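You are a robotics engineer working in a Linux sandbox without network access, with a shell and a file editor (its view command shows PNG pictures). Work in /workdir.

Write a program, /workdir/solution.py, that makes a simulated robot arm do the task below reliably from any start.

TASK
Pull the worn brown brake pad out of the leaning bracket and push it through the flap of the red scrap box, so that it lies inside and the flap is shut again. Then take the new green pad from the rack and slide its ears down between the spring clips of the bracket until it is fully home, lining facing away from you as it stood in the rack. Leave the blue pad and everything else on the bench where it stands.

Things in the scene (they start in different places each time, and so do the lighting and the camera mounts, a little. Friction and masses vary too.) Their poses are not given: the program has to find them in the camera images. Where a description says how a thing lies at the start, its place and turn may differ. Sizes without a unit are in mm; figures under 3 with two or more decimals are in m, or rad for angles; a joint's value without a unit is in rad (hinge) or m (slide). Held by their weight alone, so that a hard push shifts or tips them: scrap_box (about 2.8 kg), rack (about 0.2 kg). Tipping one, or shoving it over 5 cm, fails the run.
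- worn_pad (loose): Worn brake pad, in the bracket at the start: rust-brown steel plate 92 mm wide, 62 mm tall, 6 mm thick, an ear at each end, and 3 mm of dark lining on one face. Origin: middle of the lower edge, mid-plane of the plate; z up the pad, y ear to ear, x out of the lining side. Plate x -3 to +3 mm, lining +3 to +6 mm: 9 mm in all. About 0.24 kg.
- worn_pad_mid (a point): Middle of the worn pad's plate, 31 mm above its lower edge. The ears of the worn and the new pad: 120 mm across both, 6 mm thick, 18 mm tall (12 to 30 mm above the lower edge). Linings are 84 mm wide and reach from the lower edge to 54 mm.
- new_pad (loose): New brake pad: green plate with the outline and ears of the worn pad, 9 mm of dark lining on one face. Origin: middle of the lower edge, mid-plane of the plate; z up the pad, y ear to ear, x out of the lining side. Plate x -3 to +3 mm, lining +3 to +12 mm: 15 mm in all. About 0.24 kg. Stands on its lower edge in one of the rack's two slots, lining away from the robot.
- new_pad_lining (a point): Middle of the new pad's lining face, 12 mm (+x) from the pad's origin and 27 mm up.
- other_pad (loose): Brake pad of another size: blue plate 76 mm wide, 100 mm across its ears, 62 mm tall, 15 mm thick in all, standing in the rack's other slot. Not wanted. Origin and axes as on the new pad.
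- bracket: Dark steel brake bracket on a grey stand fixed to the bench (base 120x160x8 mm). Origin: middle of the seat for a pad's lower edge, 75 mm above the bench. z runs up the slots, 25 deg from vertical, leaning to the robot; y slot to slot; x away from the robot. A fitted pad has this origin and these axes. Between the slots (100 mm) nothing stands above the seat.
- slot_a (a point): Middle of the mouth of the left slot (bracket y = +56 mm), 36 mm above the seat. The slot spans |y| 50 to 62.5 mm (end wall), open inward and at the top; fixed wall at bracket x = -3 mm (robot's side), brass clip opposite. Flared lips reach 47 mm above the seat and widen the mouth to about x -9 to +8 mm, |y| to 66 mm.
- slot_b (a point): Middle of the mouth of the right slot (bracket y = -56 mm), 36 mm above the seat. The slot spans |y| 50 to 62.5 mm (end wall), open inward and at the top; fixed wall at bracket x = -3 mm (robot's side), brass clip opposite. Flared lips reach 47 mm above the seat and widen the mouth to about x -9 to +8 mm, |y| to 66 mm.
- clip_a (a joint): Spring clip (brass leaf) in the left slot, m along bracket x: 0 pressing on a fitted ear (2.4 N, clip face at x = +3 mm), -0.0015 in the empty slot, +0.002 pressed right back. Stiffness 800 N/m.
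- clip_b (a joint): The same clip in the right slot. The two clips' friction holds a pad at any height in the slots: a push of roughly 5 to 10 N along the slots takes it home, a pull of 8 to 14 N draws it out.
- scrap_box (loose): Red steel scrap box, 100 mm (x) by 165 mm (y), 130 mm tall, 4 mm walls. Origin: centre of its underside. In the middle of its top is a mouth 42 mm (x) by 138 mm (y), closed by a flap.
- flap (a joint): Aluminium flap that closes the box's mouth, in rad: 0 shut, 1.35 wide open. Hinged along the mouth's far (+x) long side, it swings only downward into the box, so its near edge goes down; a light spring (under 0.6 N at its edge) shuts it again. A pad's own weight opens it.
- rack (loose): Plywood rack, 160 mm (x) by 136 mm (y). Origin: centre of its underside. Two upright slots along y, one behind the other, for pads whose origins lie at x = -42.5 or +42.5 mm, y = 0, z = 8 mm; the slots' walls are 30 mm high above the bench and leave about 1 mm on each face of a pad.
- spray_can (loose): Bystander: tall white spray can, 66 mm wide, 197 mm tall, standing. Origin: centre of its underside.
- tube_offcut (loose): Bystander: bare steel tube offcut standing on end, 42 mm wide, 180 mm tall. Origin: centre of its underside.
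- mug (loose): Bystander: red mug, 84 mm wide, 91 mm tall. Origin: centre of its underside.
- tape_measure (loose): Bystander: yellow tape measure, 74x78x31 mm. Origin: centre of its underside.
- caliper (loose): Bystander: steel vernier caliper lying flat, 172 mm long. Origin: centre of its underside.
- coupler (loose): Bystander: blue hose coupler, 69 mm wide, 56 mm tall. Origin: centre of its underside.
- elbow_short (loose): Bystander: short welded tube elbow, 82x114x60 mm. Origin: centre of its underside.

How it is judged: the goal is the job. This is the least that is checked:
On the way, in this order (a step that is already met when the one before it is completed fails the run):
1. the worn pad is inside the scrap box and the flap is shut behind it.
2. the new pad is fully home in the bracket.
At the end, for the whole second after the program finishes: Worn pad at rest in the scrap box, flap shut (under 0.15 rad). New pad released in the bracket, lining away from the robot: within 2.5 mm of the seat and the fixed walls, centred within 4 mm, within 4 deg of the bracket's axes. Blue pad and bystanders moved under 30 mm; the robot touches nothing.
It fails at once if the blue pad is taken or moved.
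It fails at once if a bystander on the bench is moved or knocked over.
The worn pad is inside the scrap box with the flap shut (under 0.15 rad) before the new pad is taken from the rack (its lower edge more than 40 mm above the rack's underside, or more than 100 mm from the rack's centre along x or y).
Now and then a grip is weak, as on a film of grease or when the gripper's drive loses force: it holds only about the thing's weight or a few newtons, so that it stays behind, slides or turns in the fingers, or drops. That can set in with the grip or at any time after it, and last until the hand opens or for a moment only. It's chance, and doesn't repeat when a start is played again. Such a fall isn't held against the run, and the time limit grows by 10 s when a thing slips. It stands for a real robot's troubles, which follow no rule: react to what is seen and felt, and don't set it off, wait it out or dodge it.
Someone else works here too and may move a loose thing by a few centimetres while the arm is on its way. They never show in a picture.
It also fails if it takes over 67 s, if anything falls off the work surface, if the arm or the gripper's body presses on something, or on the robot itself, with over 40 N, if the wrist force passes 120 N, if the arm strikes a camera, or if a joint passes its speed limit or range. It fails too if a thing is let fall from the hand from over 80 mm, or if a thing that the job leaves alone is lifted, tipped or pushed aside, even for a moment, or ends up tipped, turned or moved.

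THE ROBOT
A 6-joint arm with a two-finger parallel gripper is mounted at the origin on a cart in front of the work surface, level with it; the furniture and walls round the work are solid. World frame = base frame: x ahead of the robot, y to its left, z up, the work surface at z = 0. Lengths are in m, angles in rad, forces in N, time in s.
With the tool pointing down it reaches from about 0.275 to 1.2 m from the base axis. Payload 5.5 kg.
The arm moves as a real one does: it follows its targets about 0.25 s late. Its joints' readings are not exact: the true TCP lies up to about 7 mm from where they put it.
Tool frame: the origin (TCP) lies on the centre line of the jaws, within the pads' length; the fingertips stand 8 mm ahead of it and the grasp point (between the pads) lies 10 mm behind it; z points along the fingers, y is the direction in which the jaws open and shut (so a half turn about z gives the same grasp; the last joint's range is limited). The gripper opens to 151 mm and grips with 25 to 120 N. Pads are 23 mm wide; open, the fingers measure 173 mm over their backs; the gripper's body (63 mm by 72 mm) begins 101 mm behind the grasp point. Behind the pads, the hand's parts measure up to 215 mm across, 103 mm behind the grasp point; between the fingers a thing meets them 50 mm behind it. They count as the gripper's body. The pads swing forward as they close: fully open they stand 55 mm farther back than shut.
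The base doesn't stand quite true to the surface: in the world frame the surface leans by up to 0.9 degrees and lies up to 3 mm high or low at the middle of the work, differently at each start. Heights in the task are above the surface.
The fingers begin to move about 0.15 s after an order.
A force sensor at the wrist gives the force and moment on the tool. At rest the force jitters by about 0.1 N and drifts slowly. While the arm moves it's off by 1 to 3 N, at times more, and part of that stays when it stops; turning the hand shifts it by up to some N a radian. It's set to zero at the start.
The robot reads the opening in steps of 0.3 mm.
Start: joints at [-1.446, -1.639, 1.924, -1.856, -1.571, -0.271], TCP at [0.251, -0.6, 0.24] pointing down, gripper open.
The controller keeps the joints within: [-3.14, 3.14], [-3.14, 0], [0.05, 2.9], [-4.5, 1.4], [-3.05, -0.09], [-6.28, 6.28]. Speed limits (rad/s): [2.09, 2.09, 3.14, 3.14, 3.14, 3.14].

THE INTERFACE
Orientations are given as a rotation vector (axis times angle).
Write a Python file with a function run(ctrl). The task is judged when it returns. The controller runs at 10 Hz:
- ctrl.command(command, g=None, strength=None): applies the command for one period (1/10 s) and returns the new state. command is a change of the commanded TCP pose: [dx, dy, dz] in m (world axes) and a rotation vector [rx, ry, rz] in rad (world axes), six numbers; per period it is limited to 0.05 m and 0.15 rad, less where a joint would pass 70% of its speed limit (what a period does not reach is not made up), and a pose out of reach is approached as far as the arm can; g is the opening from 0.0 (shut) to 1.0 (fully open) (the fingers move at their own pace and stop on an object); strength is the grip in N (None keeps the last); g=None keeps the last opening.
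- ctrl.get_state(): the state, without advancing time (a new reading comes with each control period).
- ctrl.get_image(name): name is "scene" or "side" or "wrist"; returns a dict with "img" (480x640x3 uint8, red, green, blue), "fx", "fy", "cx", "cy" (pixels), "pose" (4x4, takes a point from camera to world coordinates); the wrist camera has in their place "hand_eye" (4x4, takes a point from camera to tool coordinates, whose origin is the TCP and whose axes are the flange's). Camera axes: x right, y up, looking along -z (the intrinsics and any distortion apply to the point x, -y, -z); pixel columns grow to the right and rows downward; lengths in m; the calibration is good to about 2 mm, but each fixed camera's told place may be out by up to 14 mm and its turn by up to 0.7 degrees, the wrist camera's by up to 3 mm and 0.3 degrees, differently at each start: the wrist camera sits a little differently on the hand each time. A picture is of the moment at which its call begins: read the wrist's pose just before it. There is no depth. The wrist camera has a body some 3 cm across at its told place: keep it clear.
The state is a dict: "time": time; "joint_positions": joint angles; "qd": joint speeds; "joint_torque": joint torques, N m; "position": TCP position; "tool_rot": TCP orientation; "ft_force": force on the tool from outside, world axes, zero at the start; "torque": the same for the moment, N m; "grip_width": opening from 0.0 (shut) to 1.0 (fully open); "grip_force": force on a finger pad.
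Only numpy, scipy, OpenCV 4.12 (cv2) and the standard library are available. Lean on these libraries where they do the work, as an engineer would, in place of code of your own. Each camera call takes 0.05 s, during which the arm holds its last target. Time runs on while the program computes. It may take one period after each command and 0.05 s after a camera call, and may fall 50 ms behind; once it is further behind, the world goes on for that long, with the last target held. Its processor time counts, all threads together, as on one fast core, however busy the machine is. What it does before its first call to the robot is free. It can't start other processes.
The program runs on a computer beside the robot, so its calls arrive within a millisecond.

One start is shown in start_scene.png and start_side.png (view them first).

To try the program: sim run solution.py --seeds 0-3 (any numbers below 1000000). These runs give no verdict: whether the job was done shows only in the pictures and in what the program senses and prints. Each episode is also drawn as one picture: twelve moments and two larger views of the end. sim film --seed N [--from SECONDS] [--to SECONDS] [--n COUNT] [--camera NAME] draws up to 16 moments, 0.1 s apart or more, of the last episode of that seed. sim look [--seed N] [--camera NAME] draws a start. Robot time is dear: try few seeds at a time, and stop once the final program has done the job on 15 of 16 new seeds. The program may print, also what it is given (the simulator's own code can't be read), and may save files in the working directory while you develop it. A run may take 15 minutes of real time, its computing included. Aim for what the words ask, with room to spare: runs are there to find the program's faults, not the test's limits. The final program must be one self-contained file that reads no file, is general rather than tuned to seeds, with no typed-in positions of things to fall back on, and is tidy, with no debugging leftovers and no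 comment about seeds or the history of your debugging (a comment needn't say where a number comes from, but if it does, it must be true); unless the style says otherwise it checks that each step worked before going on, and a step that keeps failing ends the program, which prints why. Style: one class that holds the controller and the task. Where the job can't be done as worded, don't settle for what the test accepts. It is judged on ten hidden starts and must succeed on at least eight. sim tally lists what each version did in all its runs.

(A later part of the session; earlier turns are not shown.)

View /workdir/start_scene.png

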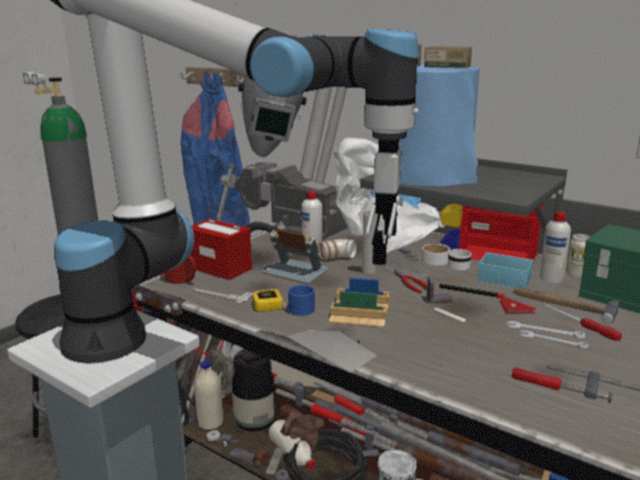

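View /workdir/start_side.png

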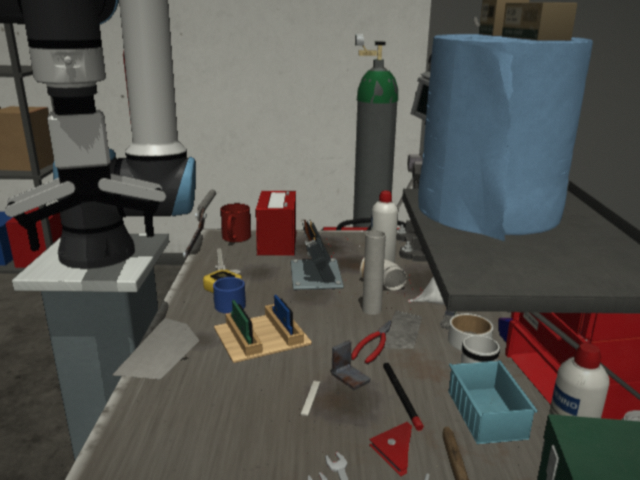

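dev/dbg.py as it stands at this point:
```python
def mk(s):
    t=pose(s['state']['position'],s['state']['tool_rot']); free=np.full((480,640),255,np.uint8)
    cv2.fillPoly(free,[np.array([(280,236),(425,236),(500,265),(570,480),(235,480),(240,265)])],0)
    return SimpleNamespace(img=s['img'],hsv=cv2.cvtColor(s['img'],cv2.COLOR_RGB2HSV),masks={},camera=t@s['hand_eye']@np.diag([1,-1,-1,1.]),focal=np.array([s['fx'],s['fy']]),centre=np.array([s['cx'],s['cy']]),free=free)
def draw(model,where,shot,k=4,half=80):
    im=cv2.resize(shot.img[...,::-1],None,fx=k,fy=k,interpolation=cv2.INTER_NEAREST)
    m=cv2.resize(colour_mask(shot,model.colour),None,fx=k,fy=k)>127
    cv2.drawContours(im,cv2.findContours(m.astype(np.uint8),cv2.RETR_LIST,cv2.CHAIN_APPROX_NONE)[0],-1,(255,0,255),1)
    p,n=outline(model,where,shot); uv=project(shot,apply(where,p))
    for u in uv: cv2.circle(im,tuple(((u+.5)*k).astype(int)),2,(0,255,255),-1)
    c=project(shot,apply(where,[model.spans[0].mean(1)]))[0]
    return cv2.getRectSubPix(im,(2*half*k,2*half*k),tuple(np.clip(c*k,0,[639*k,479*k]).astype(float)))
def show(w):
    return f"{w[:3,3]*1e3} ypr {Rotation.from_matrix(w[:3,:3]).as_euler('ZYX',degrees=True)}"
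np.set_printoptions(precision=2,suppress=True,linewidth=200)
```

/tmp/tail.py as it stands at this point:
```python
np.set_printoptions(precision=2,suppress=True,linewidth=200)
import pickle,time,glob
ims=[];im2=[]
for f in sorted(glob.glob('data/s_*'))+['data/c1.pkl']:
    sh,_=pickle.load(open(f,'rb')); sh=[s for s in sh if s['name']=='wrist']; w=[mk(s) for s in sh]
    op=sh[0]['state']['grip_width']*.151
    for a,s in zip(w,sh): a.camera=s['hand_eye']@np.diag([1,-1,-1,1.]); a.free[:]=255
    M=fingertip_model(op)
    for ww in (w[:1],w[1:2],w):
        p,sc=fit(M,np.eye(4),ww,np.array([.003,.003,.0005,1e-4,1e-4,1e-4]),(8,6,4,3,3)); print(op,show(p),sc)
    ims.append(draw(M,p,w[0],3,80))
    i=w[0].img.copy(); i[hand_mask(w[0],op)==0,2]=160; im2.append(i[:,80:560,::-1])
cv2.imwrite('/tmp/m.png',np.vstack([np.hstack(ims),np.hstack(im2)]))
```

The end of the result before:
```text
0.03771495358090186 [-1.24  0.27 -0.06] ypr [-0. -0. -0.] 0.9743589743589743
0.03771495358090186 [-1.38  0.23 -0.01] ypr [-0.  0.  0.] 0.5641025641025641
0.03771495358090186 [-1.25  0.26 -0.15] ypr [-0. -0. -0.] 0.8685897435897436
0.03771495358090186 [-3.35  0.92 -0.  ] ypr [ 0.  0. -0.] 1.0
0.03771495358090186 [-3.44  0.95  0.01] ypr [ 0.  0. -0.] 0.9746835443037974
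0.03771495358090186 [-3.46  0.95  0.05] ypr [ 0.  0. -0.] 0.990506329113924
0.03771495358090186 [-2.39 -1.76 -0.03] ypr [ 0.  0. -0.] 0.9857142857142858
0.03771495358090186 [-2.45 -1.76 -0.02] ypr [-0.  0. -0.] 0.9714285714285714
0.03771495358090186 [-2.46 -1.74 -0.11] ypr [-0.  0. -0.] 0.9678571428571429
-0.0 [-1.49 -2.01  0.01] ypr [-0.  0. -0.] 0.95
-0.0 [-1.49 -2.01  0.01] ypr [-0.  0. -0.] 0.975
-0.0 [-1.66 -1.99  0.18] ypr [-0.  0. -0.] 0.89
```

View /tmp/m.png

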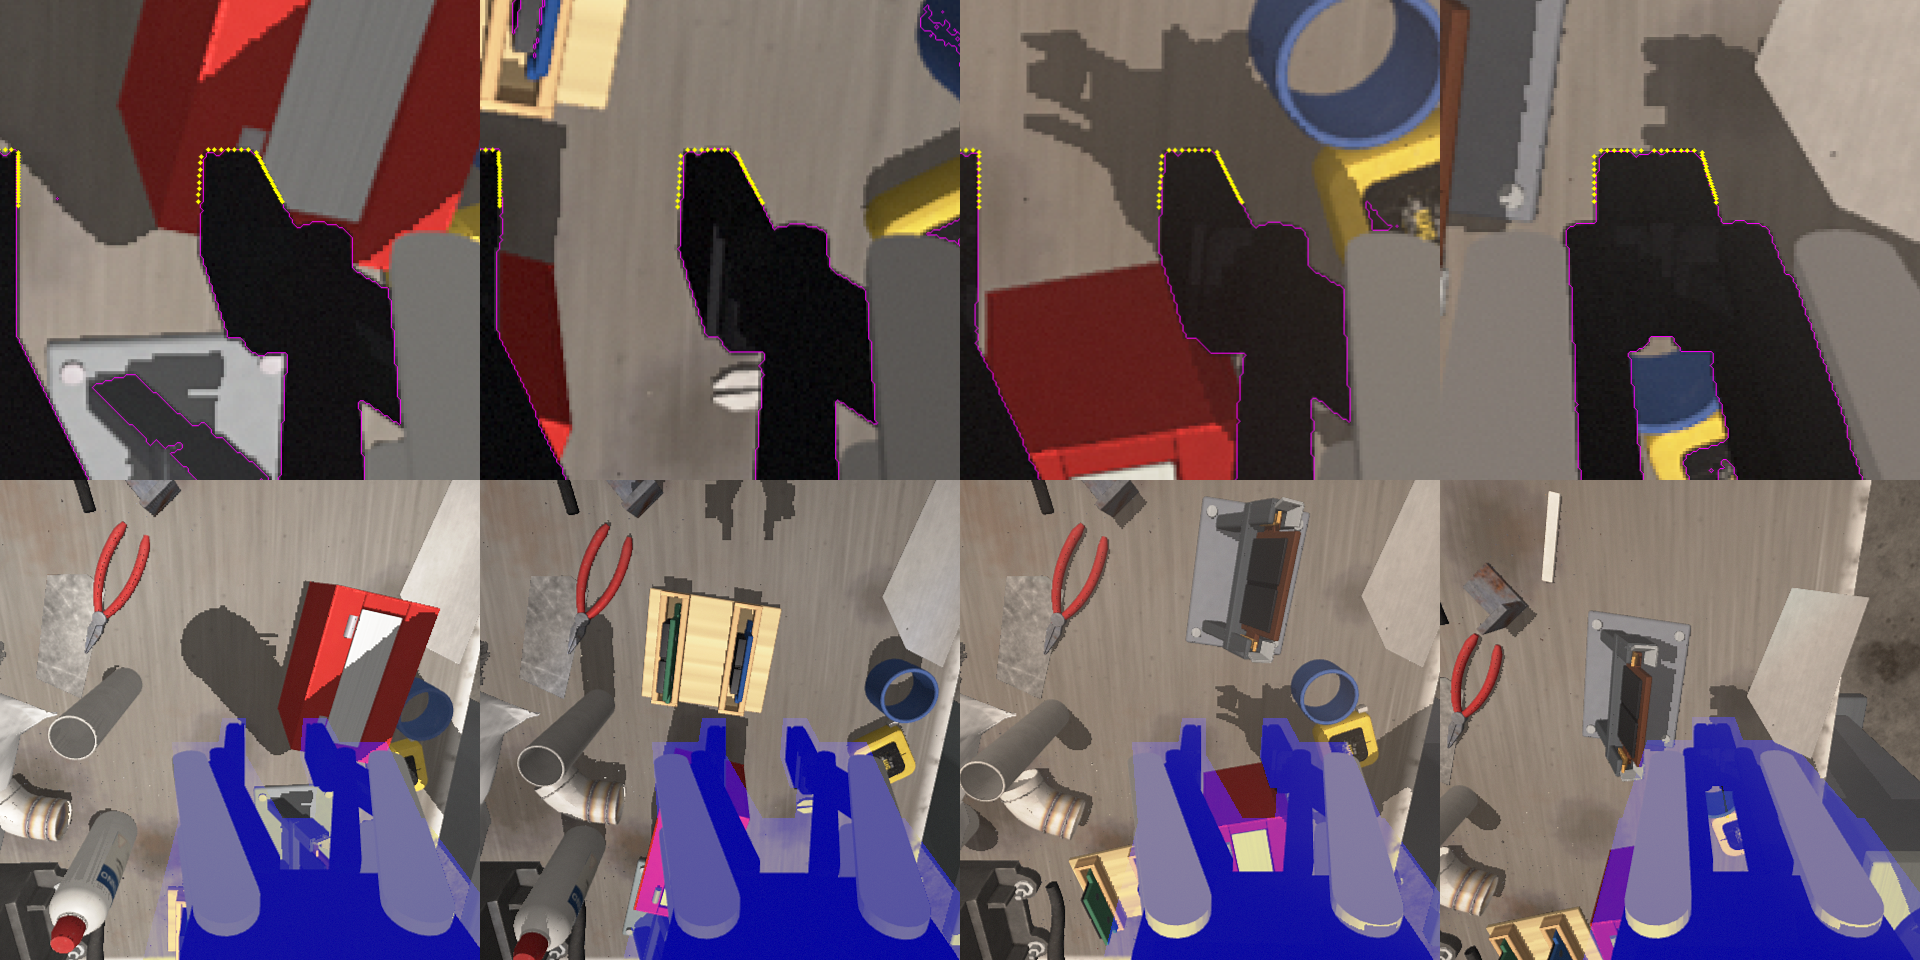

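```bash
cd /workdir; cat > dev/task.py <<'E'


def upright(x, y, z, yaw):
    return pose((x, y, z), yaw * Z)


def heading(direction):
    """Yaw, within a quarter turn of zero, of a thing whose y axis lies along the direction."""
    return (np.arctan2(-direction[0], direction[1]) + np.pi / 2) % np.pi - np.pi / 2


def footprints(shot, colour, height, holes=False):
    """Centre, yaw, length and width of each patch of a colour (or hole in one), taken to lie at a height."""
    contours, tree = cv2.findContours(colour_mask(shot, colour) & shot.free, cv2.RETR_CCOMP, cv2.CHAIN_APPROX_SIMPLE)
    for contour, links in zip(contours, tree[0] if contours else ()):
        if (links[3] >= 0) == holes and cv2.contourArea(contour) > 60:
            flat = on_plane(shot, contour[:, 0].astype(float), height)[:, :2]
            corners = cv2.boxPoints(cv2.minAreaRect((flat / MM).astype(np.float32))) * MM
            short, long = sorted(np.diff(corners[:3], axis=0), key=np.linalg.norm)
            yield corners.mean(0), heading(long), np.linalg.norm(long), np.linalg.norm(short)


def box_guesses(shot):
    for centre, yaw, length, width in footprints(shot, "red", 0.128, holes=True):
        if 0.115 < length < 0.155 and 0.028 < width < 0.052:
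            yield upright(*centre, 0, yaw)


def fitted_pad_guesses(shot):
    for centre, yaw, length, width in footprints(shot, "brown", 0.115):
        if 0.075 < length < 0.15 and width < 0.07:
            yield upright(*centre, 0.115, yaw) @ pose(rotvec=-LEAN * Y) @ pose(-0.044 * Z)


def racked_pad_guesses(shot):
    for centre, yaw, length, width in footprints(shot, "green", 0.05):
        if 0.085 < length < 0.15 and width < 0.06:
            yield upright(*centre, 0.008, yaw)


def best_fit(model, guesses, shots, spread, least=0.75):
    """The best of the fits from several guesses, or None if none is good."""
    fits = [fit(model, guess, shots, spread) for guess in guesses]
    where, share = max(fits, key=lambda f: f[1], default=(None, 0))
    LOG('fit', model.colour, where, share, shots, model)
    return where if share >= least else None


LEAN = np.radians(25)
FULL_OPENING = 0.151
HAND_DOWN = pose(rotvec=np.pi * np.array([1, -1, 0]) / np.sqrt(2))
ON_BENCH = np.array([0.03, 0.03, 0.006, 0.01, 0.01, 0.3])
JAW_GAP = 0.042


def grip_on(lining, depth):
    """Tool pose, in a pad's frame, that pinches its faces with the fingertips `depth` below its top."""
    return pose((lining / 2, 0, 0.062 - depth + 0.008)) @ HAND_DOWN


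def backed(tool, distance):
    return tool @ pose(-distance * Z)


class PadChanger:
    def __init__(self, ctrl):
        self.ctrl = ctrl
        self.state = ctrl.get_state()
        self.target = self.tool()
        self.camera_shift = np.zeros(3)
        self.bias = np.zeros(6)
        self.opening, self.strength = None, None

    def tool(self):
        return pose(self.state["position"], self.state["tool_rot"])

    def gap(self):
        return self.state["grip_width"] * FULL_OPENING

    def wrench(self):
        return np.r_[self.state["ft_force"], self.state["torque"]] - self.bias

    def step(self, target=None):
        target = self.target if target is None else target
        self.state = self.ctrl.command(difference(self.target, target), self.opening, self.strength)
        self.target = target

    def set_jaws(self, gap, strength=80):
        self.opening, self.strength = gap / FULL_OPENING, strength

    def path(self, goal, speed=0.42, turn_speed=1.0):
        start, change = self.target, difference(self.target, goal)
        cruise = max(np.linalg.norm(change[:3]) / speed, np.linalg.norm(change[3:]) / turn_speed)
        periods = int(np.ceil(cruise * 10 + 1e-6))
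        pace = np.convolve(np.ones(periods), np.ones(min(periods, 3)))
        return [stepped(start, change * u) for u in np.cumsum(pace) / pace.sum()]

    def move(self, goal, speed=0.42):
        for target in self.path(goal, speed):
            self.step(target)

    def settle(self, within=0.001):
        for _ in range(10):
            error = difference(self.tool(), self.target)
            if np.linalg.norm(error[:3]) + 0.1 * np.linalg.norm(error[3:]) < within:
                break
            self.step()

    def tare(self):
        self.step()
        first = self.wrench()
        self.step()
        self.bias += (first + self.wrench()) / 2

    def travel(self, goal, height=0.26):
        here = self.target
        if here[2, 3] < height - 0.01:
            self.move(shifted(here, (height - here[2, 3]) * Z))
        self.move(shifted(goal, max(0, height - goal[2, 3]) * Z))
        if goal[2, 3] < height:
            self.move(goal)

    def look(self):
        self.state = self.ctrl.get_state()
        view = self.ctrl.get_image("wrist")
        shot = SimpleNamespace(img=view["img"], masks={}, tool=self.tool(),
                               camera=pose(self.camera_shift) @ view["hand_eye"] @ np.diag([1, -1, -1, 1]),
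                               focal=np.array([view["fx"], view["fy"]]), centre=np.array([view["cx"], view["cy"]]))
        shot.free = hand_mask(shot, self.gap())
        shot.camera = shot.tool @ shot.camera
        LOG('shot', shot, self.state)
        return shot

    def survey(self):
        self.set_jaws(JAW_GAP)
        self.move(pose((0.52, -0.42, 0.36)) @ HAND_DOWN)
        shots = []
        for i, target in enumerate(self.path(pose((0.62, 0.14, 0.36)) @ HAND_DOWN, 0.45)):
            self.step(target)
            if i % 2:
                shots.append(self.look())
        self.settle(0.02)
        shots.append(self.look())
        hand = [SimpleNamespace(**{**vars(s), "camera": inv(s.tool) @ s.camera, "free": np.ones_like(s.free)})
                for s in shots[::2]]
        swing = 0.08 - np.sqrt(0.08 ** 2 - self.gap() ** 2 / 4)
        tips, share = fit(fingertip_model(self.gap()), pose(-swing * Z), hand,
                          np.array([3e-3, 3e-3, 1e-4, 1e-4, 1e-4, 1e-4]), (8, 6, 4, 3))
        self.camera_shift = -tips[:3, 3] * (1, 1, 0)
        LOG('cal', self.camera_shift, share)
        for s in shots:
            s.camera = s.tool @ pose(self.camera_shift) @ inv(s.tool) @ s.camera
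        found = []
        for model, guesses in ((WORN_FITTED, fitted_pad_guesses), (BOX, box_guesses), (NEW_RACKED, racked_pad_guesses)):
            fits = [fit(model, g, [s], ON_BENCH) for s in shots for g in guesses(s)]
            where, share = max(fits, key=lambda f: f[1])
            LOG('survey', model.colour, where, [round(f[1],2) for f in fits])
            found.append(where)
        self.bracket, self.box, self.new_pad = found

    def refit(self, model, where, shots):
        guesses = [where]
        new = best_fit(model, guesses, shots, ON_BENCH)
        if new is None:
            raise RuntimeError("lost sight")
        return new

    def slide(self, distance, speed, limit):
        """Move along the tool's z, yielding sideways, until done or the force along it passes the limit."""
        sign, done = np.sign(distance), 0.0
        while done < abs(distance) - 1e-6:
            force = self.wrench()[:3] @ self.target[:3, :3]
            if -sign * force[2] > limit:
                return False
            advance = min(speed / 10, abs(distance) - done)
            done += advance
            give = np.clip((force[:2] - np.clip(force[:2], -2, 2)) * 3e-5, -5e-4, 5e-4)
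            self.step(self.target @ pose((*give, sign * advance)))
        return True

    def grip(self):
        self.set_jaws(0)
        for _ in range(12):
            before = self.gap()
            self.slide(1e-5, 1, 100)
            if self.state["grip_force"] > 10 and abs(self.gap() - before) < 4e-4:
                break
        for _ in range(3):
            self.slide(1e-5, 1, 100)

    def wait(self, periods):
        for _ in range(periods):
            self.step()

    def run(self):
        self.survey()
        level = upright(*apply(self.bracket, (0, 0, 0.044)), heading(self.bracket[:2, 1]))
        view = level @ pose((0.01, 0.04, 0.11)) @ HAND_DOWN
        self.travel(view, 0.22)
        self.settle(0.002)
        shots = [self.look()]
        self.bracket = self.refit(WORN_FITTED, self.bracket, shots)
        grip = grip_on(0.003, 0.02)
        self.move(backed(self.bracket @ grip, 0.045))
        self.settle()
        shots.append(self.look())
        self.bracket = self.refit(WORN_FITTED, self.bracket, shots)
        LOG('phase', 'approach worn')
        self.move(self.bracket @ grip, 0.1)
        self.settle()
        self.tare()
        self.look()
        LOG('phase', 'grip worn')
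        self.grip()
        self.look()
        LOG('rel', inv(self.bracket @ grip) @ self.tool())
        LOG('phase', 'pull')
        self.slide(-0.06, 0.06, 40)
        self.settle(0.005)
        self.look()
        LOG('phase', 'to box')
        self.travel(self.box @ pose((0, 0.07, 0.19)) @ grip)
        self.settle(0.003)
        shots = [self.look()]
        self.box = self.refit(BOX, self.box, shots)
        self.move(self.box @ pose((-0.0045, 0, 0.145)) @ grip)
        self.settle()
        shots.append(self.look())
        self.box = self.refit(BOX, self.box, shots)
        self.move(self.box @ pose((-0.0045, 0, 0.14)) @ grip)
        self.tare()
        LOG('phase', 'post')
        self.slide(0.076, 0.06, 12)
        self.settle()
        self.look()
        self.set_jaws(0.013)
        self.wait(5)
        self.look()
        LOG('phase', 'out')
        self.move(backed(self.target, 0.05), 0.15)
        self.move(self.box @ pose((0, 0.06, 0.19)) @ grip)
        self.set_jaws(JAW_GAP)
        self.settle(0.005)
        self.look()
        LOG('phase', 'to rack')
        grip = grip_on(0.009, 0.03)
        self.travel(self.new_pad @ pose((-0.07, 0.05, 0.16)) @ grip, 0.22)
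        self.settle(0.002)
        shots = [self.look()]
        self.new_pad = self.refit(NEW_RACKED, self.new_pad, shots)
        self.move(backed(self.new_pad @ grip, 0.055))
        self.settle()
        shots.append(self.look())
        self.new_pad = self.refit(NEW_RACKED, self.new_pad, shots)
        self.move(self.new_pad @ grip, 0.1)
        self.settle()
        self.tare()
        self.look()
        LOG('phase', 'grip new')
        self.grip()
        self.look()
        self.slide(-0.035, 0.08, 15)
        self.look()
        LOG('phase', 'to bracket')
        self.travel(backed(self.bracket @ grip, 0.05))
        self.settle()
        self.tare()
        self.look()
        LOG('phase', 'insert')
        self.slide(0.056, 0.03, 25)
        self.wait(4)
        LOG('rel', inv(self.bracket @ grip) @ self.tool())
        self.look()
        LOG('phase', 'release')
        self.set_jaws(JAW_GAP)
        self.wait(5)
        self.move(backed(self.target, 0.055), 0.15)
        self.settle()
        shots = [self.look()]
        self.move(view)
        self.settle()
        shots.append(self.look())
        LOG('rel', inv(self.bracket) @ self.refit(pad_model("green", 9, BRACKET_PARTS), self.bracket, shots))


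def run(ctrl):
    PadChanger(ctrl).run()
E
cat > dev/wrap.py <<'E'

import pickle as _pk, time as _tm, traceback as _tb
np.set_printoptions(precision=2,suppress=True,linewidth=200)
_L=[]; _T=[0]
def _show(w):
    return 'None' if w is None else f"{w[:3,3]*1e3} ypr {Rotation.from_matrix(w[:3,:3]).as_euler('ZYX',degrees=True)}"
def LOG(k,*a):
    if k=='shot': _L.append((k,_T[0],a)); return
    _L.append((k,_T[0],a))
    print(f'{_T[0]:.1f}',k,*[_show(x) if getattr(x,'shape',0)==(4,4) else (x*1e3 if getattr(x,'shape',0)==(3,) else (round(x,3) if isinstance(x,float) else x)) for x in a[:3]])
_step=PadChanger.step
def _st(self,*a,**k):
    try: return _step(self,*a,**k)
    finally:
        _T[0]=self.state['time']; _L.append(('step',_T[0],(self.target,self.state,self.bias.copy())))
PadChanger.step=_st
_run=run
def run(ctrl):
    name=f'data/r_{_tm.time():.3f}.pkl'
    try: _run(ctrl)
    except Exception: print(_tb.format_exc())
    finally:
        for k,t,a in _L:
            if k=='shot': a[0].masks={}
        _pk.dump(_L,open(name,'wb')); print(name)
E
cat > dev/tr.py <<'E'
import sys,pickle
exec(open('dev/vis.py').read()); exec(open('dev/dbg.py').read())
L=pickle.load(open(sys.argv[1],'rb')); t0,t1=float(sys.argv[2]),float(sys.argv[3]); ref=None
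for k,t,a in L:
    if not t0<=t<=t1: continue
    if k=='step':
        tg,s,b=a; T=pose(s['position'],s['tool_rot'])
        if ref is None: ref=T
        R=T[:3,:3]
        print(f"{t:.2f} cmd",(inv(ref)@tg)[:3,3]*1e3,'pos',(inv(ref)@T)[:3,3]*1e3,'F',(s['ft_force']-b[:3])@R,'M',(s['torque']-b[3:])@R,f"w {s['grip_width']*151:.1f} gf {s['grip_force']:.0f}")
    elif k=='phase': print(a)
E
cat dev/vis.py dev/task.py dev/wrap.py > dev/d.py; sim run dev/d.py --seeds 1
```

```text
seed 1: stopped at 28.57 s: the force at the wrist passed 120 N (28.57 s, 0.28 s of it while the program computed)
  peaks (forces smoothed over 0.04 s; joint_speed as a share of its limit): {'wrist_N': 124.06, 'joint_speed': 0.46}
  printed:
    3.1 cal [1.99 1.78 0.  ] 0.935
    3.1 survey brown [ 498.8  -439.24   78.52] ypr [ -8.05 -25.    -0.02] [np.float64(1.0), np.float64(0.98), np.float64(1.0)]
    3.1 survey red [ 481.33 -110.79    3.24] ypr [11.48  0.22  0.14] [np.float64(1.0)]
    3.1 survey green [703.2   30.02   8.16] ypr [14.71  0.05  0.  ] [np.float64(0.93), np.float64(0.96), np.float64(0.92), np.float64(0.94), np.float64(1.0), np.float64(0.96), np.float64(1.0)]
    5.6 fit brown [ 499.29 -440.49   79.57] ypr [ -7.9  -24.94  -0.05] 0.991
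    6.8 fit brown [ 499.16 -440.47   79.75] ypr [ -7.64 -24.78  -0.17] 0.995
    6.8 phase approach worn
    8.2 phase grip worn
    9.1 rel [ 0.64 -0.65 -0.7 ] ypr [-0.03  0.09  0.05]
    9.1 phase pull
    10.4 phase to box
    12.4 fit red [ 481.83 -111.47    4.46] ypr [11.42  0.21  0.16] 0.967
    13.4 fit red [ 481.51 -112.05    4.56] ypr [11.45  0.4  -0.08] 0.984
    13.7 phase post
    16.0 phase out
    17.5 phase to rack
    18.9 fit green [702.92  28.78   9.95] ypr [15.05  0.04  0.03] 1.0
    20.1 fit green [702.58  28.57  10.97] ypr [15.05  0.18  0.02] 0.863
    21.6 phase grip new
    23.0 phase to bracket
    26.5 phase insert
    data/r_1799218216.498.pkl
seed 1 drawn, picture: /workdir/pics/film_6_1.png
1 run
```

```bash
cd /workdir; f=$(ls data/r_* | tail -1); python3 dev/tr.py $f 7.9 10.6; python3 dev/tr.py $f 13.6 16.4;python3 dev/tr.py $f 21.5 23.1; python3 dev/tr.py $f 26.3 30
cat > dev/sh.py <<'E'
import sys,pickle
exec(open('dev/vis.py').read())
L=pickle.load(open(sys.argv[1],'rb')); t0,t1=float(sys.argv[2]),float(sys.argv[3]); crop=len(sys.argv)>4
ims=[]
for k,t,a in L:
    if k=='shot' and t0<=t<=t1:
        i=a[0].img[...,::-1]
        i=cv2.resize(i[90:330,230:470],None,fx=2,fy=2) if crop else cv2.resize(i,(480,360),interpolation=cv2.INTER_AREA)
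        cv2.putText(i,f'{t:.1f}',(5,20),0,.7,(0,255,255),2); ims.append(i)
if len(ims)>16: ims=[ims[i] for i in np.linspace(0,len(ims)-1,16).astype(int)]
while len(ims)%4: ims.append(ims[0]*0)
cv2.imwrite('/tmp/m.png',np.vstack([np.hstack(ims[i:i+4]) for i in range(0,len(ims),4)]))
E
python3 dev/sh.py $f 6.5 40 c
```

View /tmp/m.png

```text
7.98 cmd [ 0.04 -0.01  0.84] pos [ 0.  0. -0.] F [ 0.16 -0.27 -0.49] M [-1.33 -0.    0.  ] w 41.9 gf 0
8.08 cmd [ 0.04 -0.01  0.84] pos [0.03 0.01 0.44] F [ 0.01 -0.22 -0.49] M [-1.33 -0.01  0.01] w 41.9 gf 0
8.18 cmd [ 0.04 -0.01  0.84] pos [0.02 0.01 0.66] F [-0.1  -0.37 -0.29] M [-1.33 -0.01 -0.  ] w 41.9 gf 0
('grip worn',)
8.33 cmd [ 0.04 -0.01  0.85] pos [ 0.04 -0.01  0.78] F [ 0.04  0.05 -0.04] M [ 0.    0.01 -0.01] w 41.9 gf 0
8.43 cmd [ 0.04 -0.01  0.86] pos [ 0.05 -0.02  0.8 ] F [-0.13  0.08  0.07] M [-0.   -0.    0.01] w 35.8 gf 0
8.53 cmd [ 0.04 -0.01  0.87] pos [ 0.05 -0.01  0.82] F [ 0.06  0.1  -0.09] M [ 0. -0. -0.] w 19.6 gf 0
8.63 cmd [ 0.04 -0.01  0.88] pos [ 0.4  -0.44  0.44] F [ -7.84   3.39 -34.51] M [-1.17 -2.98  0.07] w 4.7 gf 55
8.73 cmd [-0.14  0.03  0.89] pos [ 0.68 -0.66  0.17] F [ -2.18   1.18 -14.63] M [-0.25 -0.95  0.08] w 3.9 gf 71
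8.83 cmd [-0.14  0.03  0.9 ] pos [ 0.67 -0.64  0.16] F [ -1.41   1.02 -13.95] M [-0.15 -0.64  0.09] w 3.9 gf 71
8.93 cmd [-0.14  0.03  0.91] pos [ 0.66 -0.67  0.15] F [ -0.76   0.96 -13.22] M [-0.1  -0.42  0.09] w 3.9 gf 71
9.03 cmd [-0.14  0.03  0.92] pos [ 0.63 -0.64  0.17] F [ -0.49   0.73 -13.  ] M [-0.09 -0.33  0.09] w 3.9 gf 71
9.13 cmd [-0.14  0.03  0.93] pos [ 0.68 -0.66  0.14] F [ -0.59   0.95 -13.21] M [-0.11 -0.33  0.09] w 3.9 gf 71
('pull',)
9.28 cmd [-0.14  0.03 -5.07] pos [ 0.65 -0.54  0.02] F [ 2.68 -1.65 -0.43] M [0.92 1.02 0.07] w 3.9 gf 70
9.38 cmd [ -0.12   0.03 -11.07] pos [-0.06 -0.33 -1.33] F [ 0.57 -3.68  4.9 ] M [2.13 0.19 0.09] w 3.9 gf 70
9.48 cmd [ -0.13  -0.02 -17.07] pos [-0.26 -0.33 -4.92] F [-0.18 -4.31  5.33] M [ 2.16 -0.01  0.08] w 3.9 gf 71
9.58 cmd [ -0.13  -0.09 -23.07] pos [-0.21 -0.36 -9.78] F [-1.   -4.51  3.98] M [ 2.12 -0.01  0.08] w 3.9 gf 70
9.68 cmd [ -0.13  -0.17 -29.07] pos [ -0.2   -0.4  -15.21] F [ 0.1  -5.12  4.88] M [ 2.12 -0.01  0.07] w 3.9 gf 70
9.78 cmd [ -0.13  -0.26 -35.07] pos [ -0.16  -0.49 -20.97] F [ 0.5  -4.4   3.83] M [2.04 0.01 0.09] w 3.9 gf 70
9.88 cmd [ -0.13  -0.33 -41.07] pos [ -0.13  -0.15 -26.78] F [0.13 1.44 2.23] M [-0.36 -0.01  0.  ] w 3.9 gf 70
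9.98 cmd [ -0.13  -0.33 -47.07] pos [ -0.19  -0.04 -32.62] F [-0.35  1.53  2.78] M [-0.34  0.    0.01] w 3.9 gf 70
10.08 cmd [ -0.13  -0.33 -53.07] pos [ -0.17  -0.09 -38.59] F [-0.11  0.24  2.57] M [-0.34 -0.    0.01] w 3.9 gf 70
10.18 cmd [ -0.13  -0.33 -59.07] pos [ -0.17  -0.13 -44.6 ] F [-0.56  0.55  1.29] M [-0.35  0.   -0.01] w 3.9 gf 70
10.28 cmd [ -0.13  -0.33 -59.07] pos [ -0.16  -0.15 -50.39] F [0.55 0.34 1.86] M [-0.34  0.01  0.  ] w 3.9 gf 70
10.38 cmd [ -0.13  -0.33 -59.07] pos [ -0.13  -0.23 -54.53] F [0.06 0.84 1.72] M [-0.34  0.   -0.  ] w 3.9 gf 70
('to box',)
10.53 cmd [ -0.08  -8.69 -77.16] pos [ -0.28  -0.37 -57.96] F [-0.17  1.85  3.5 ] M [-0.46  0.    0.  ] w 3.9 gf 70
13.63 cmd [ 0.01 -0.18  3.25] pos [0. 0. 0.] F [ 0.08 -0.12  2.53] M [1.29 0.45 0.  ] w 3.9 gf 70
13.73 cmd [ 0.01 -0.18  3.25] pos [-0.05  0.    1.56] F [-0.49 -0.14  2.58] M [ 1.29  0.43 -0.  ] w 3.9 gf 70
('post',)
13.83 cmd [ 0.02 -0.17  9.25] pos [-0.07 -0.05  2.67] F [ 0.08 -0.47  0.02] M [ 0.01 -0.01 -0.  ] w 3.9 gf 70
13.93 cmd [ 0.04 -0.16 15.25] pos [-0.03 -0.12  5.04] F [-0.31  0.21 -0.27] M [ 0.01 -0.01 -0.01] w 3.9 gf 70
14.03 cmd [ 0.06 -0.14 21.25] pos [-0.01 -0.13  9.03] F [ 0.23  0.15 -0.43] M [ 0.01 -0.01 -0.  ] w 3.9 gf 70
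14.13 cmd [ 0.08 -0.13 27.25] pos [-0.02 -0.11 14.03] F [ 0.11  0.06 -0.37] M [ 0.01 -0.01  0.01] w 3.9 gf 70
14.23 cmd [ 0.09 -0.12 33.25] pos [ 0.04 -0.12 19.52] F [ 0.17  0.36 -1.76] M [-0.   -0.01 -0.  ] w 3.9 gf 70
14.33 cmd [ 0.11 -0.11 39.25] pos [ 0.06 -0.1  25.3 ] F [ 0.13  0.85 -1.13] M [-0.05 -0.01 -0.01] w 3.9 gf 70
14.43 cmd [ 0.13 -0.09 45.25] pos [ 0.06 -0.08 31.2 ] F [-0.49  0.45 -0.31] M [-0.09 -0.02 -0.01] w 3.9 gf 70
14.53 cmd [ 0.15 -0.08 51.25] pos [ 0.09 -0.06 37.15] F [-0.58  0.61 -0.14] M [-0.11 -0.01 -0.01] w 3.9 gf 70
14.63 cmd [ 0.17 -0.07 57.25] pos [ 0.06 -0.03 43.16] F [-0.47  0.16 -0.56] M [-0.12 -0.01 -0.01] w 3.9 gf 70
14.73 cmd [ 0.18 -0.06 63.25] pos [ 0.09 -0.02 49.17] F [ 0.02  0.78 -0.71] M [-0.13 -0.   -0.01] w 3.9 gf 70
14.83 cmd [ 0.2  -0.05 69.25] pos [ 0.12  0.   55.17] F [-0.15  0.33 -0.44] M [-0.15 -0.    0.  ] w 3.9 gf 70
14.93 cmd [ 0.22 -0.03 75.25] pos [ 0.12  0.02 61.14] F [-0.02  1.   -0.32] M [-0.16 -0.01  0.01] w 3.9 gf 70
15.03 cmd [ 0.23 -0.03 79.25] pos [ 0.13  0.05 67.11] F [ 1.07  0.49 -0.2 ] M [-0.16 -0.01  0.  ] w 3.9 gf 70
15.13 cmd [ 0.23 -0.03 79.25] pos [ 0.1  0.1 72.3] F [ 0.63  0.9  -1.29] M [-0.14 -0.01 -0.  ] w 3.9 gf 71
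15.23 cmd [ 0.23 -0.03 79.25] pos [ 0.1   0.11 75.76] F [-0.1   0.83 -0.39] M [-0.16 -0.01  0.  ] w 3.9 gf 71
15.33 cmd [ 0.23 -0.03 79.25] pos [ 0.12  0.12 77.61] F [ 0.22  0.6  -0.41] M [-0.16 -0.01 -0.01] w 3.9 gf 71
15.43 cmd [ 0.23 -0.03 79.25] pos [ 0.12  0.11 78.55] F [ 0.22  0.61 -1.22] M [-0.16 -0.01 -0.  ] w 3.9 gf 71
15.58 cmd [ 0.23 -0.03 79.25] pos [ 0.12  0.09 79.12] F [ 0.39  0.72 -0.74] M [-0.15 -0.02 -0.01] w 3.9 gf 71
15.68 cmd [ 0.23 -0.03 79.25] pos [ 0.1   0.16 79.29] F [ 0.27  2.29 -0.81] M [-0.49  0.05 -0.01] w 10.3 gf 0
15.78 cmd [ 0.23 -0.03 79.25] pos [ 0.17  0.11 79.3 ] F [-0.1   1.23 -1.65] M [-0.38 -0.11 -0.  ] w 12.9 gf 0
15.88 cmd [ 0.23 -0.03 79.25] pos [ 0.17  0.09 79.31] F [-0.18  1.19 -1.93] M [-0.35 -0.12 -0.01] w 12.9 gf 0
15.98 cmd [ 0.23 -0.03 79.25] pos [ 0.16  0.07 79.3 ] F [-0.23  1.14 -1.98] M [-0.34 -0.13 -0.  ] w 12.9 gf 0
('out',)
16.13 cmd [ 0.22 -0.03 75.08] pos [ 0.15  0.12 79.2 ] F [ 0.09  1.68 -0.87] M [-0.43 -0.02 -0.  ] w 12.9 gf 0
16.23 cmd [ 0.19 -0.05 66.75] pos [ 0.08  0.19 77.8 ] F [-0.31  1.51 -0.83] M [-0.45 -0.01  0.  ] w 12.9 gf 0
16.33 cmd [ 0.16 -0.08 54.25] pos [ 0.03  0.2  73.8 ] F [ 0.05  1.36 -1.17] M [-0.52 -0.01 -0.  ] w 12.9 gf 1
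21.58 cmd [ 0.02 -0.02  0.17] pos [-0.  0.  0.] F [-0.01 -0.01 -2.33] M [-0.   -0.01 -0.  ] w 41.9 gf 0
('grip new',)
21.73 cmd [ 0.02 -0.02  0.18] pos [ 0.03 -0.01  0.09] F [ 0.16 -0.   -0.28] M [-0. -0.  0.] w 41.9 gf 0
21.83 cmd [ 0.02 -0.02  0.19] pos [ 0.03 -0.01  0.15] F [ 0.01 -0.05 -0.28] M [-0.   -0.   -0.01] w 35.8 gf 0
21.93 cmd [ 0.02 -0.02  0.2 ] pos [ 0.02 -0.03  0.15] F [-0.04 -0.01 -0.03] M [ 0. -0. -0.] w 19.6 gf 0
22.03 cmd [ 0.02 -0.02  0.21] pos [ 0.26 -0.79 -0.64] F [-1.38  0.27 -9.17] M [-0.11 -0.62 -0.  ] w 10.6 gf 83
22.13 cmd [ 0.02 -0.02  0.22] pos [ 0.24 -0.77 -0.64] F [-1.39 -0.11 -9.31] M [-0.03 -0.59 -0.01] w 10.6 gf 83
22.23 cmd [ 0.02 -0.02  0.23] pos [ 0.23 -0.75 -0.61] F [-1.28 -0.01 -9.46] M [-0.07 -0.61 -0.  ] w 10.6 gf 83
22.33 cmd [ 0.02 -0.02  0.24] pos [ 0.27 -0.76 -0.62] F [-1.39  0.21 -9.78] M [-0.12 -0.63  0.  ] w 10.6 gf 83
22.43 cmd [ 0.02 -0.02  0.25] pos [ 0.26 -0.75 -0.61] F [-1.34  0.28 -9.94] M [-0.16 -0.64 -0.01] w 10.6 gf 83
22.58 cmd [ 0.02 -0.02 -7.75] pos [ 0.21 -0.64 -0.73] F [ 0.21 -1.86 -1.37] M [0.49 0.04 0.  ] w 10.6 gf 82
22.68 cmd [  0.02  -0.02 -15.75] pos [-0.06  0.23 -2.38] F [ 1.03 -0.67  2.8 ] M [ 0.22  0.19 -0.  ] w 10.6 gf 82
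22.78 cmd [  0.02  -0.02 -23.75] pos [-0.06  0.21 -7.3 ] F [ 0.17 -0.38  2.15] M [ 0.06  0.08 -0.01] w 10.6 gf 82
22.88 cmd [  0.02  -0.02 -31.75] pos [ -0.06   0.16 -13.78] F [-0.33 -0.29  2.35] M [ 0.01 -0.01 -0.01] w 10.6 gf 82
22.98 cmd [  0.02  -0.02 -34.75] pos [ -0.02   0.08 -20.9 ] F [ 0.26 -0.39  1.16] M [-0.   -0.01  0.  ] w 10.6 gf 82
('to bracket',)
26.33 cmd [0.18 0.01 0.34] pos [-0.  0.  0.] F [0.07 1.02 2.17] M [-1.74  0.02 -0.  ] w 10.6 gf 82
26.43 cmd [0.18 0.01 0.34] pos [-0.    0.14  0.29] F [0.37 1.25 2.25] M [-1.74  0.01 -0.01] w 10.6 gf 82
26.53 cmd [0.18 0.01 0.34] pos [0.   0.2  0.42] F [0.44 1.39 2.16] M [-1.72  0.01 -0.  ] w 10.6 gf 82
('insert',)
26.68 cmd [0.19 0.01 3.34] pos [-0.02  0.17  0.59] F [-0.2  -0.19 -0.51] M [-0.   -0.    0.01] w 10.6 gf 82
26.78 cmd [0.19 0.01 6.34] pos [0.06 0.18 1.54] F [-0.06 -0.12 -0.61] M [-0.01  0.01 -0.  ] w 10.6 gf 82
26.88 cmd [0.19 0.   9.34] pos [0.03 0.2  3.43] F [-0.36 -0.08 -0.62] M [-0.01 -0.    0.01] w 10.6 gf 82
26.98 cmd [ 0.19  0.   12.34] pos [0.06 0.22 5.86] F [-0.49  0.06 -0.45] M [-0.   -0.    0.01] w 10.6 gf 82
27.08 cmd [ 0.19  0.   15.34] pos [0.05 0.25 8.61] F [-0.08 -0.13 -0.51] M [-0.    0.01  0.  ] w 10.6 gf 82
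27.18 cmd [ 0.19  0.   18.34] pos [ 0.05  0.25 11.48] F [ 0.08  0.17 -0.47] M [-0.  0.  0.] w 10.6 gf 82
27.28 cmd [ 0.19 -0.   21.34] pos [ 0.05  0.21 14.41] F [-0.08  0.31 -0.29] M [-0.   -0.    0.01] w 10.6 gf 82
27.38 cmd [ 0.19 -0.   24.34] pos [ 0.03  0.23 17.39] F [-0.71 -0.06 -0.62] M [-0.01 -0.    0.01] w 10.6 gf 82
27.48 cmd [ 0.2  -0.   27.34] pos [ 0.04  0.21 20.37] F [-0.01  0.13 -0.28] M [-0.01  0.01  0.01] w 10.6 gf 82
27.58 cmd [ 0.2  -0.   30.34] pos [ 0.05  0.23 23.36] F [-0.61  0.18 -0.73] M [ 0.03 -0.   -0.01] w 10.6 gf 82
27.68 cmd [ 0.2  -0.01 33.34] pos [ 0.58 -0.4  25.83] F [ 0.33 -3.22 -6.78] M [1.11 0.   0.1 ] w 10.6 gf 83
27.78 cmd [ 0.2  -0.04 36.34] pos [ 0.42 -0.4  28.94] F [-0.15 -3.45 -3.24] M [1.45 0.05 0.11] w 10.6 gf 83
27.88 cmd [ 0.2  -0.09 39.34] pos [ 0.38 -0.35 31.99] F [-0.18 -3.46 -2.71] M [1.37 0.01 0.1 ] w 10.6 gf 83
27.98 cmd [ 0.2  -0.13 42.34] pos [ 0.36 -0.38 35.  ] F [-0.23 -3.21 -2.49] M [1.26 0.   0.1 ] w 10.6 gf 83
28.08 cmd [ 0.2  -0.17 45.34] pos [ 0.35 -0.37 38.02] F [-0.2  -3.41 -2.64] M [1.14 0.01 0.08] w 10.6 gf 83
28.18 cmd [ 0.21 -0.21 48.34] pos [ 0.3  -0.35 41.07] F [-0.39 -2.3  -2.75] M [1.03 0.01 0.09] w 10.6 gf 83
28.28 cmd [ 0.21 -0.22 51.34] pos [ 0.32 -0.36 44.07] F [ 0.46 -2.6  -2.56] M [0.91 0.01 0.09] w 10.6 gf 83
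28.38 cmd [ 0.21 -0.24 54.34] pos [ 0.28 -0.36 47.1 ] F [ 0.65 -2.3  -2.37] M [0.83 0.01 0.08] w 10.6 gf 83
28.48 cmd [ 0.21 -0.25 56.34] pos [ 1.48 -1.12 48.89] F [-13.22  10.1  -72.88] M [-4.27 -5.09  0.01] w 10.6 gf 94
28.48 cmd [ 0.21 -0.25 56.34] pos [ 1.48 -1.12 48.89] F [-13.22  10.1  -72.88] M [-4.27 -5.09  0.01] w 10.6 gf 94
```

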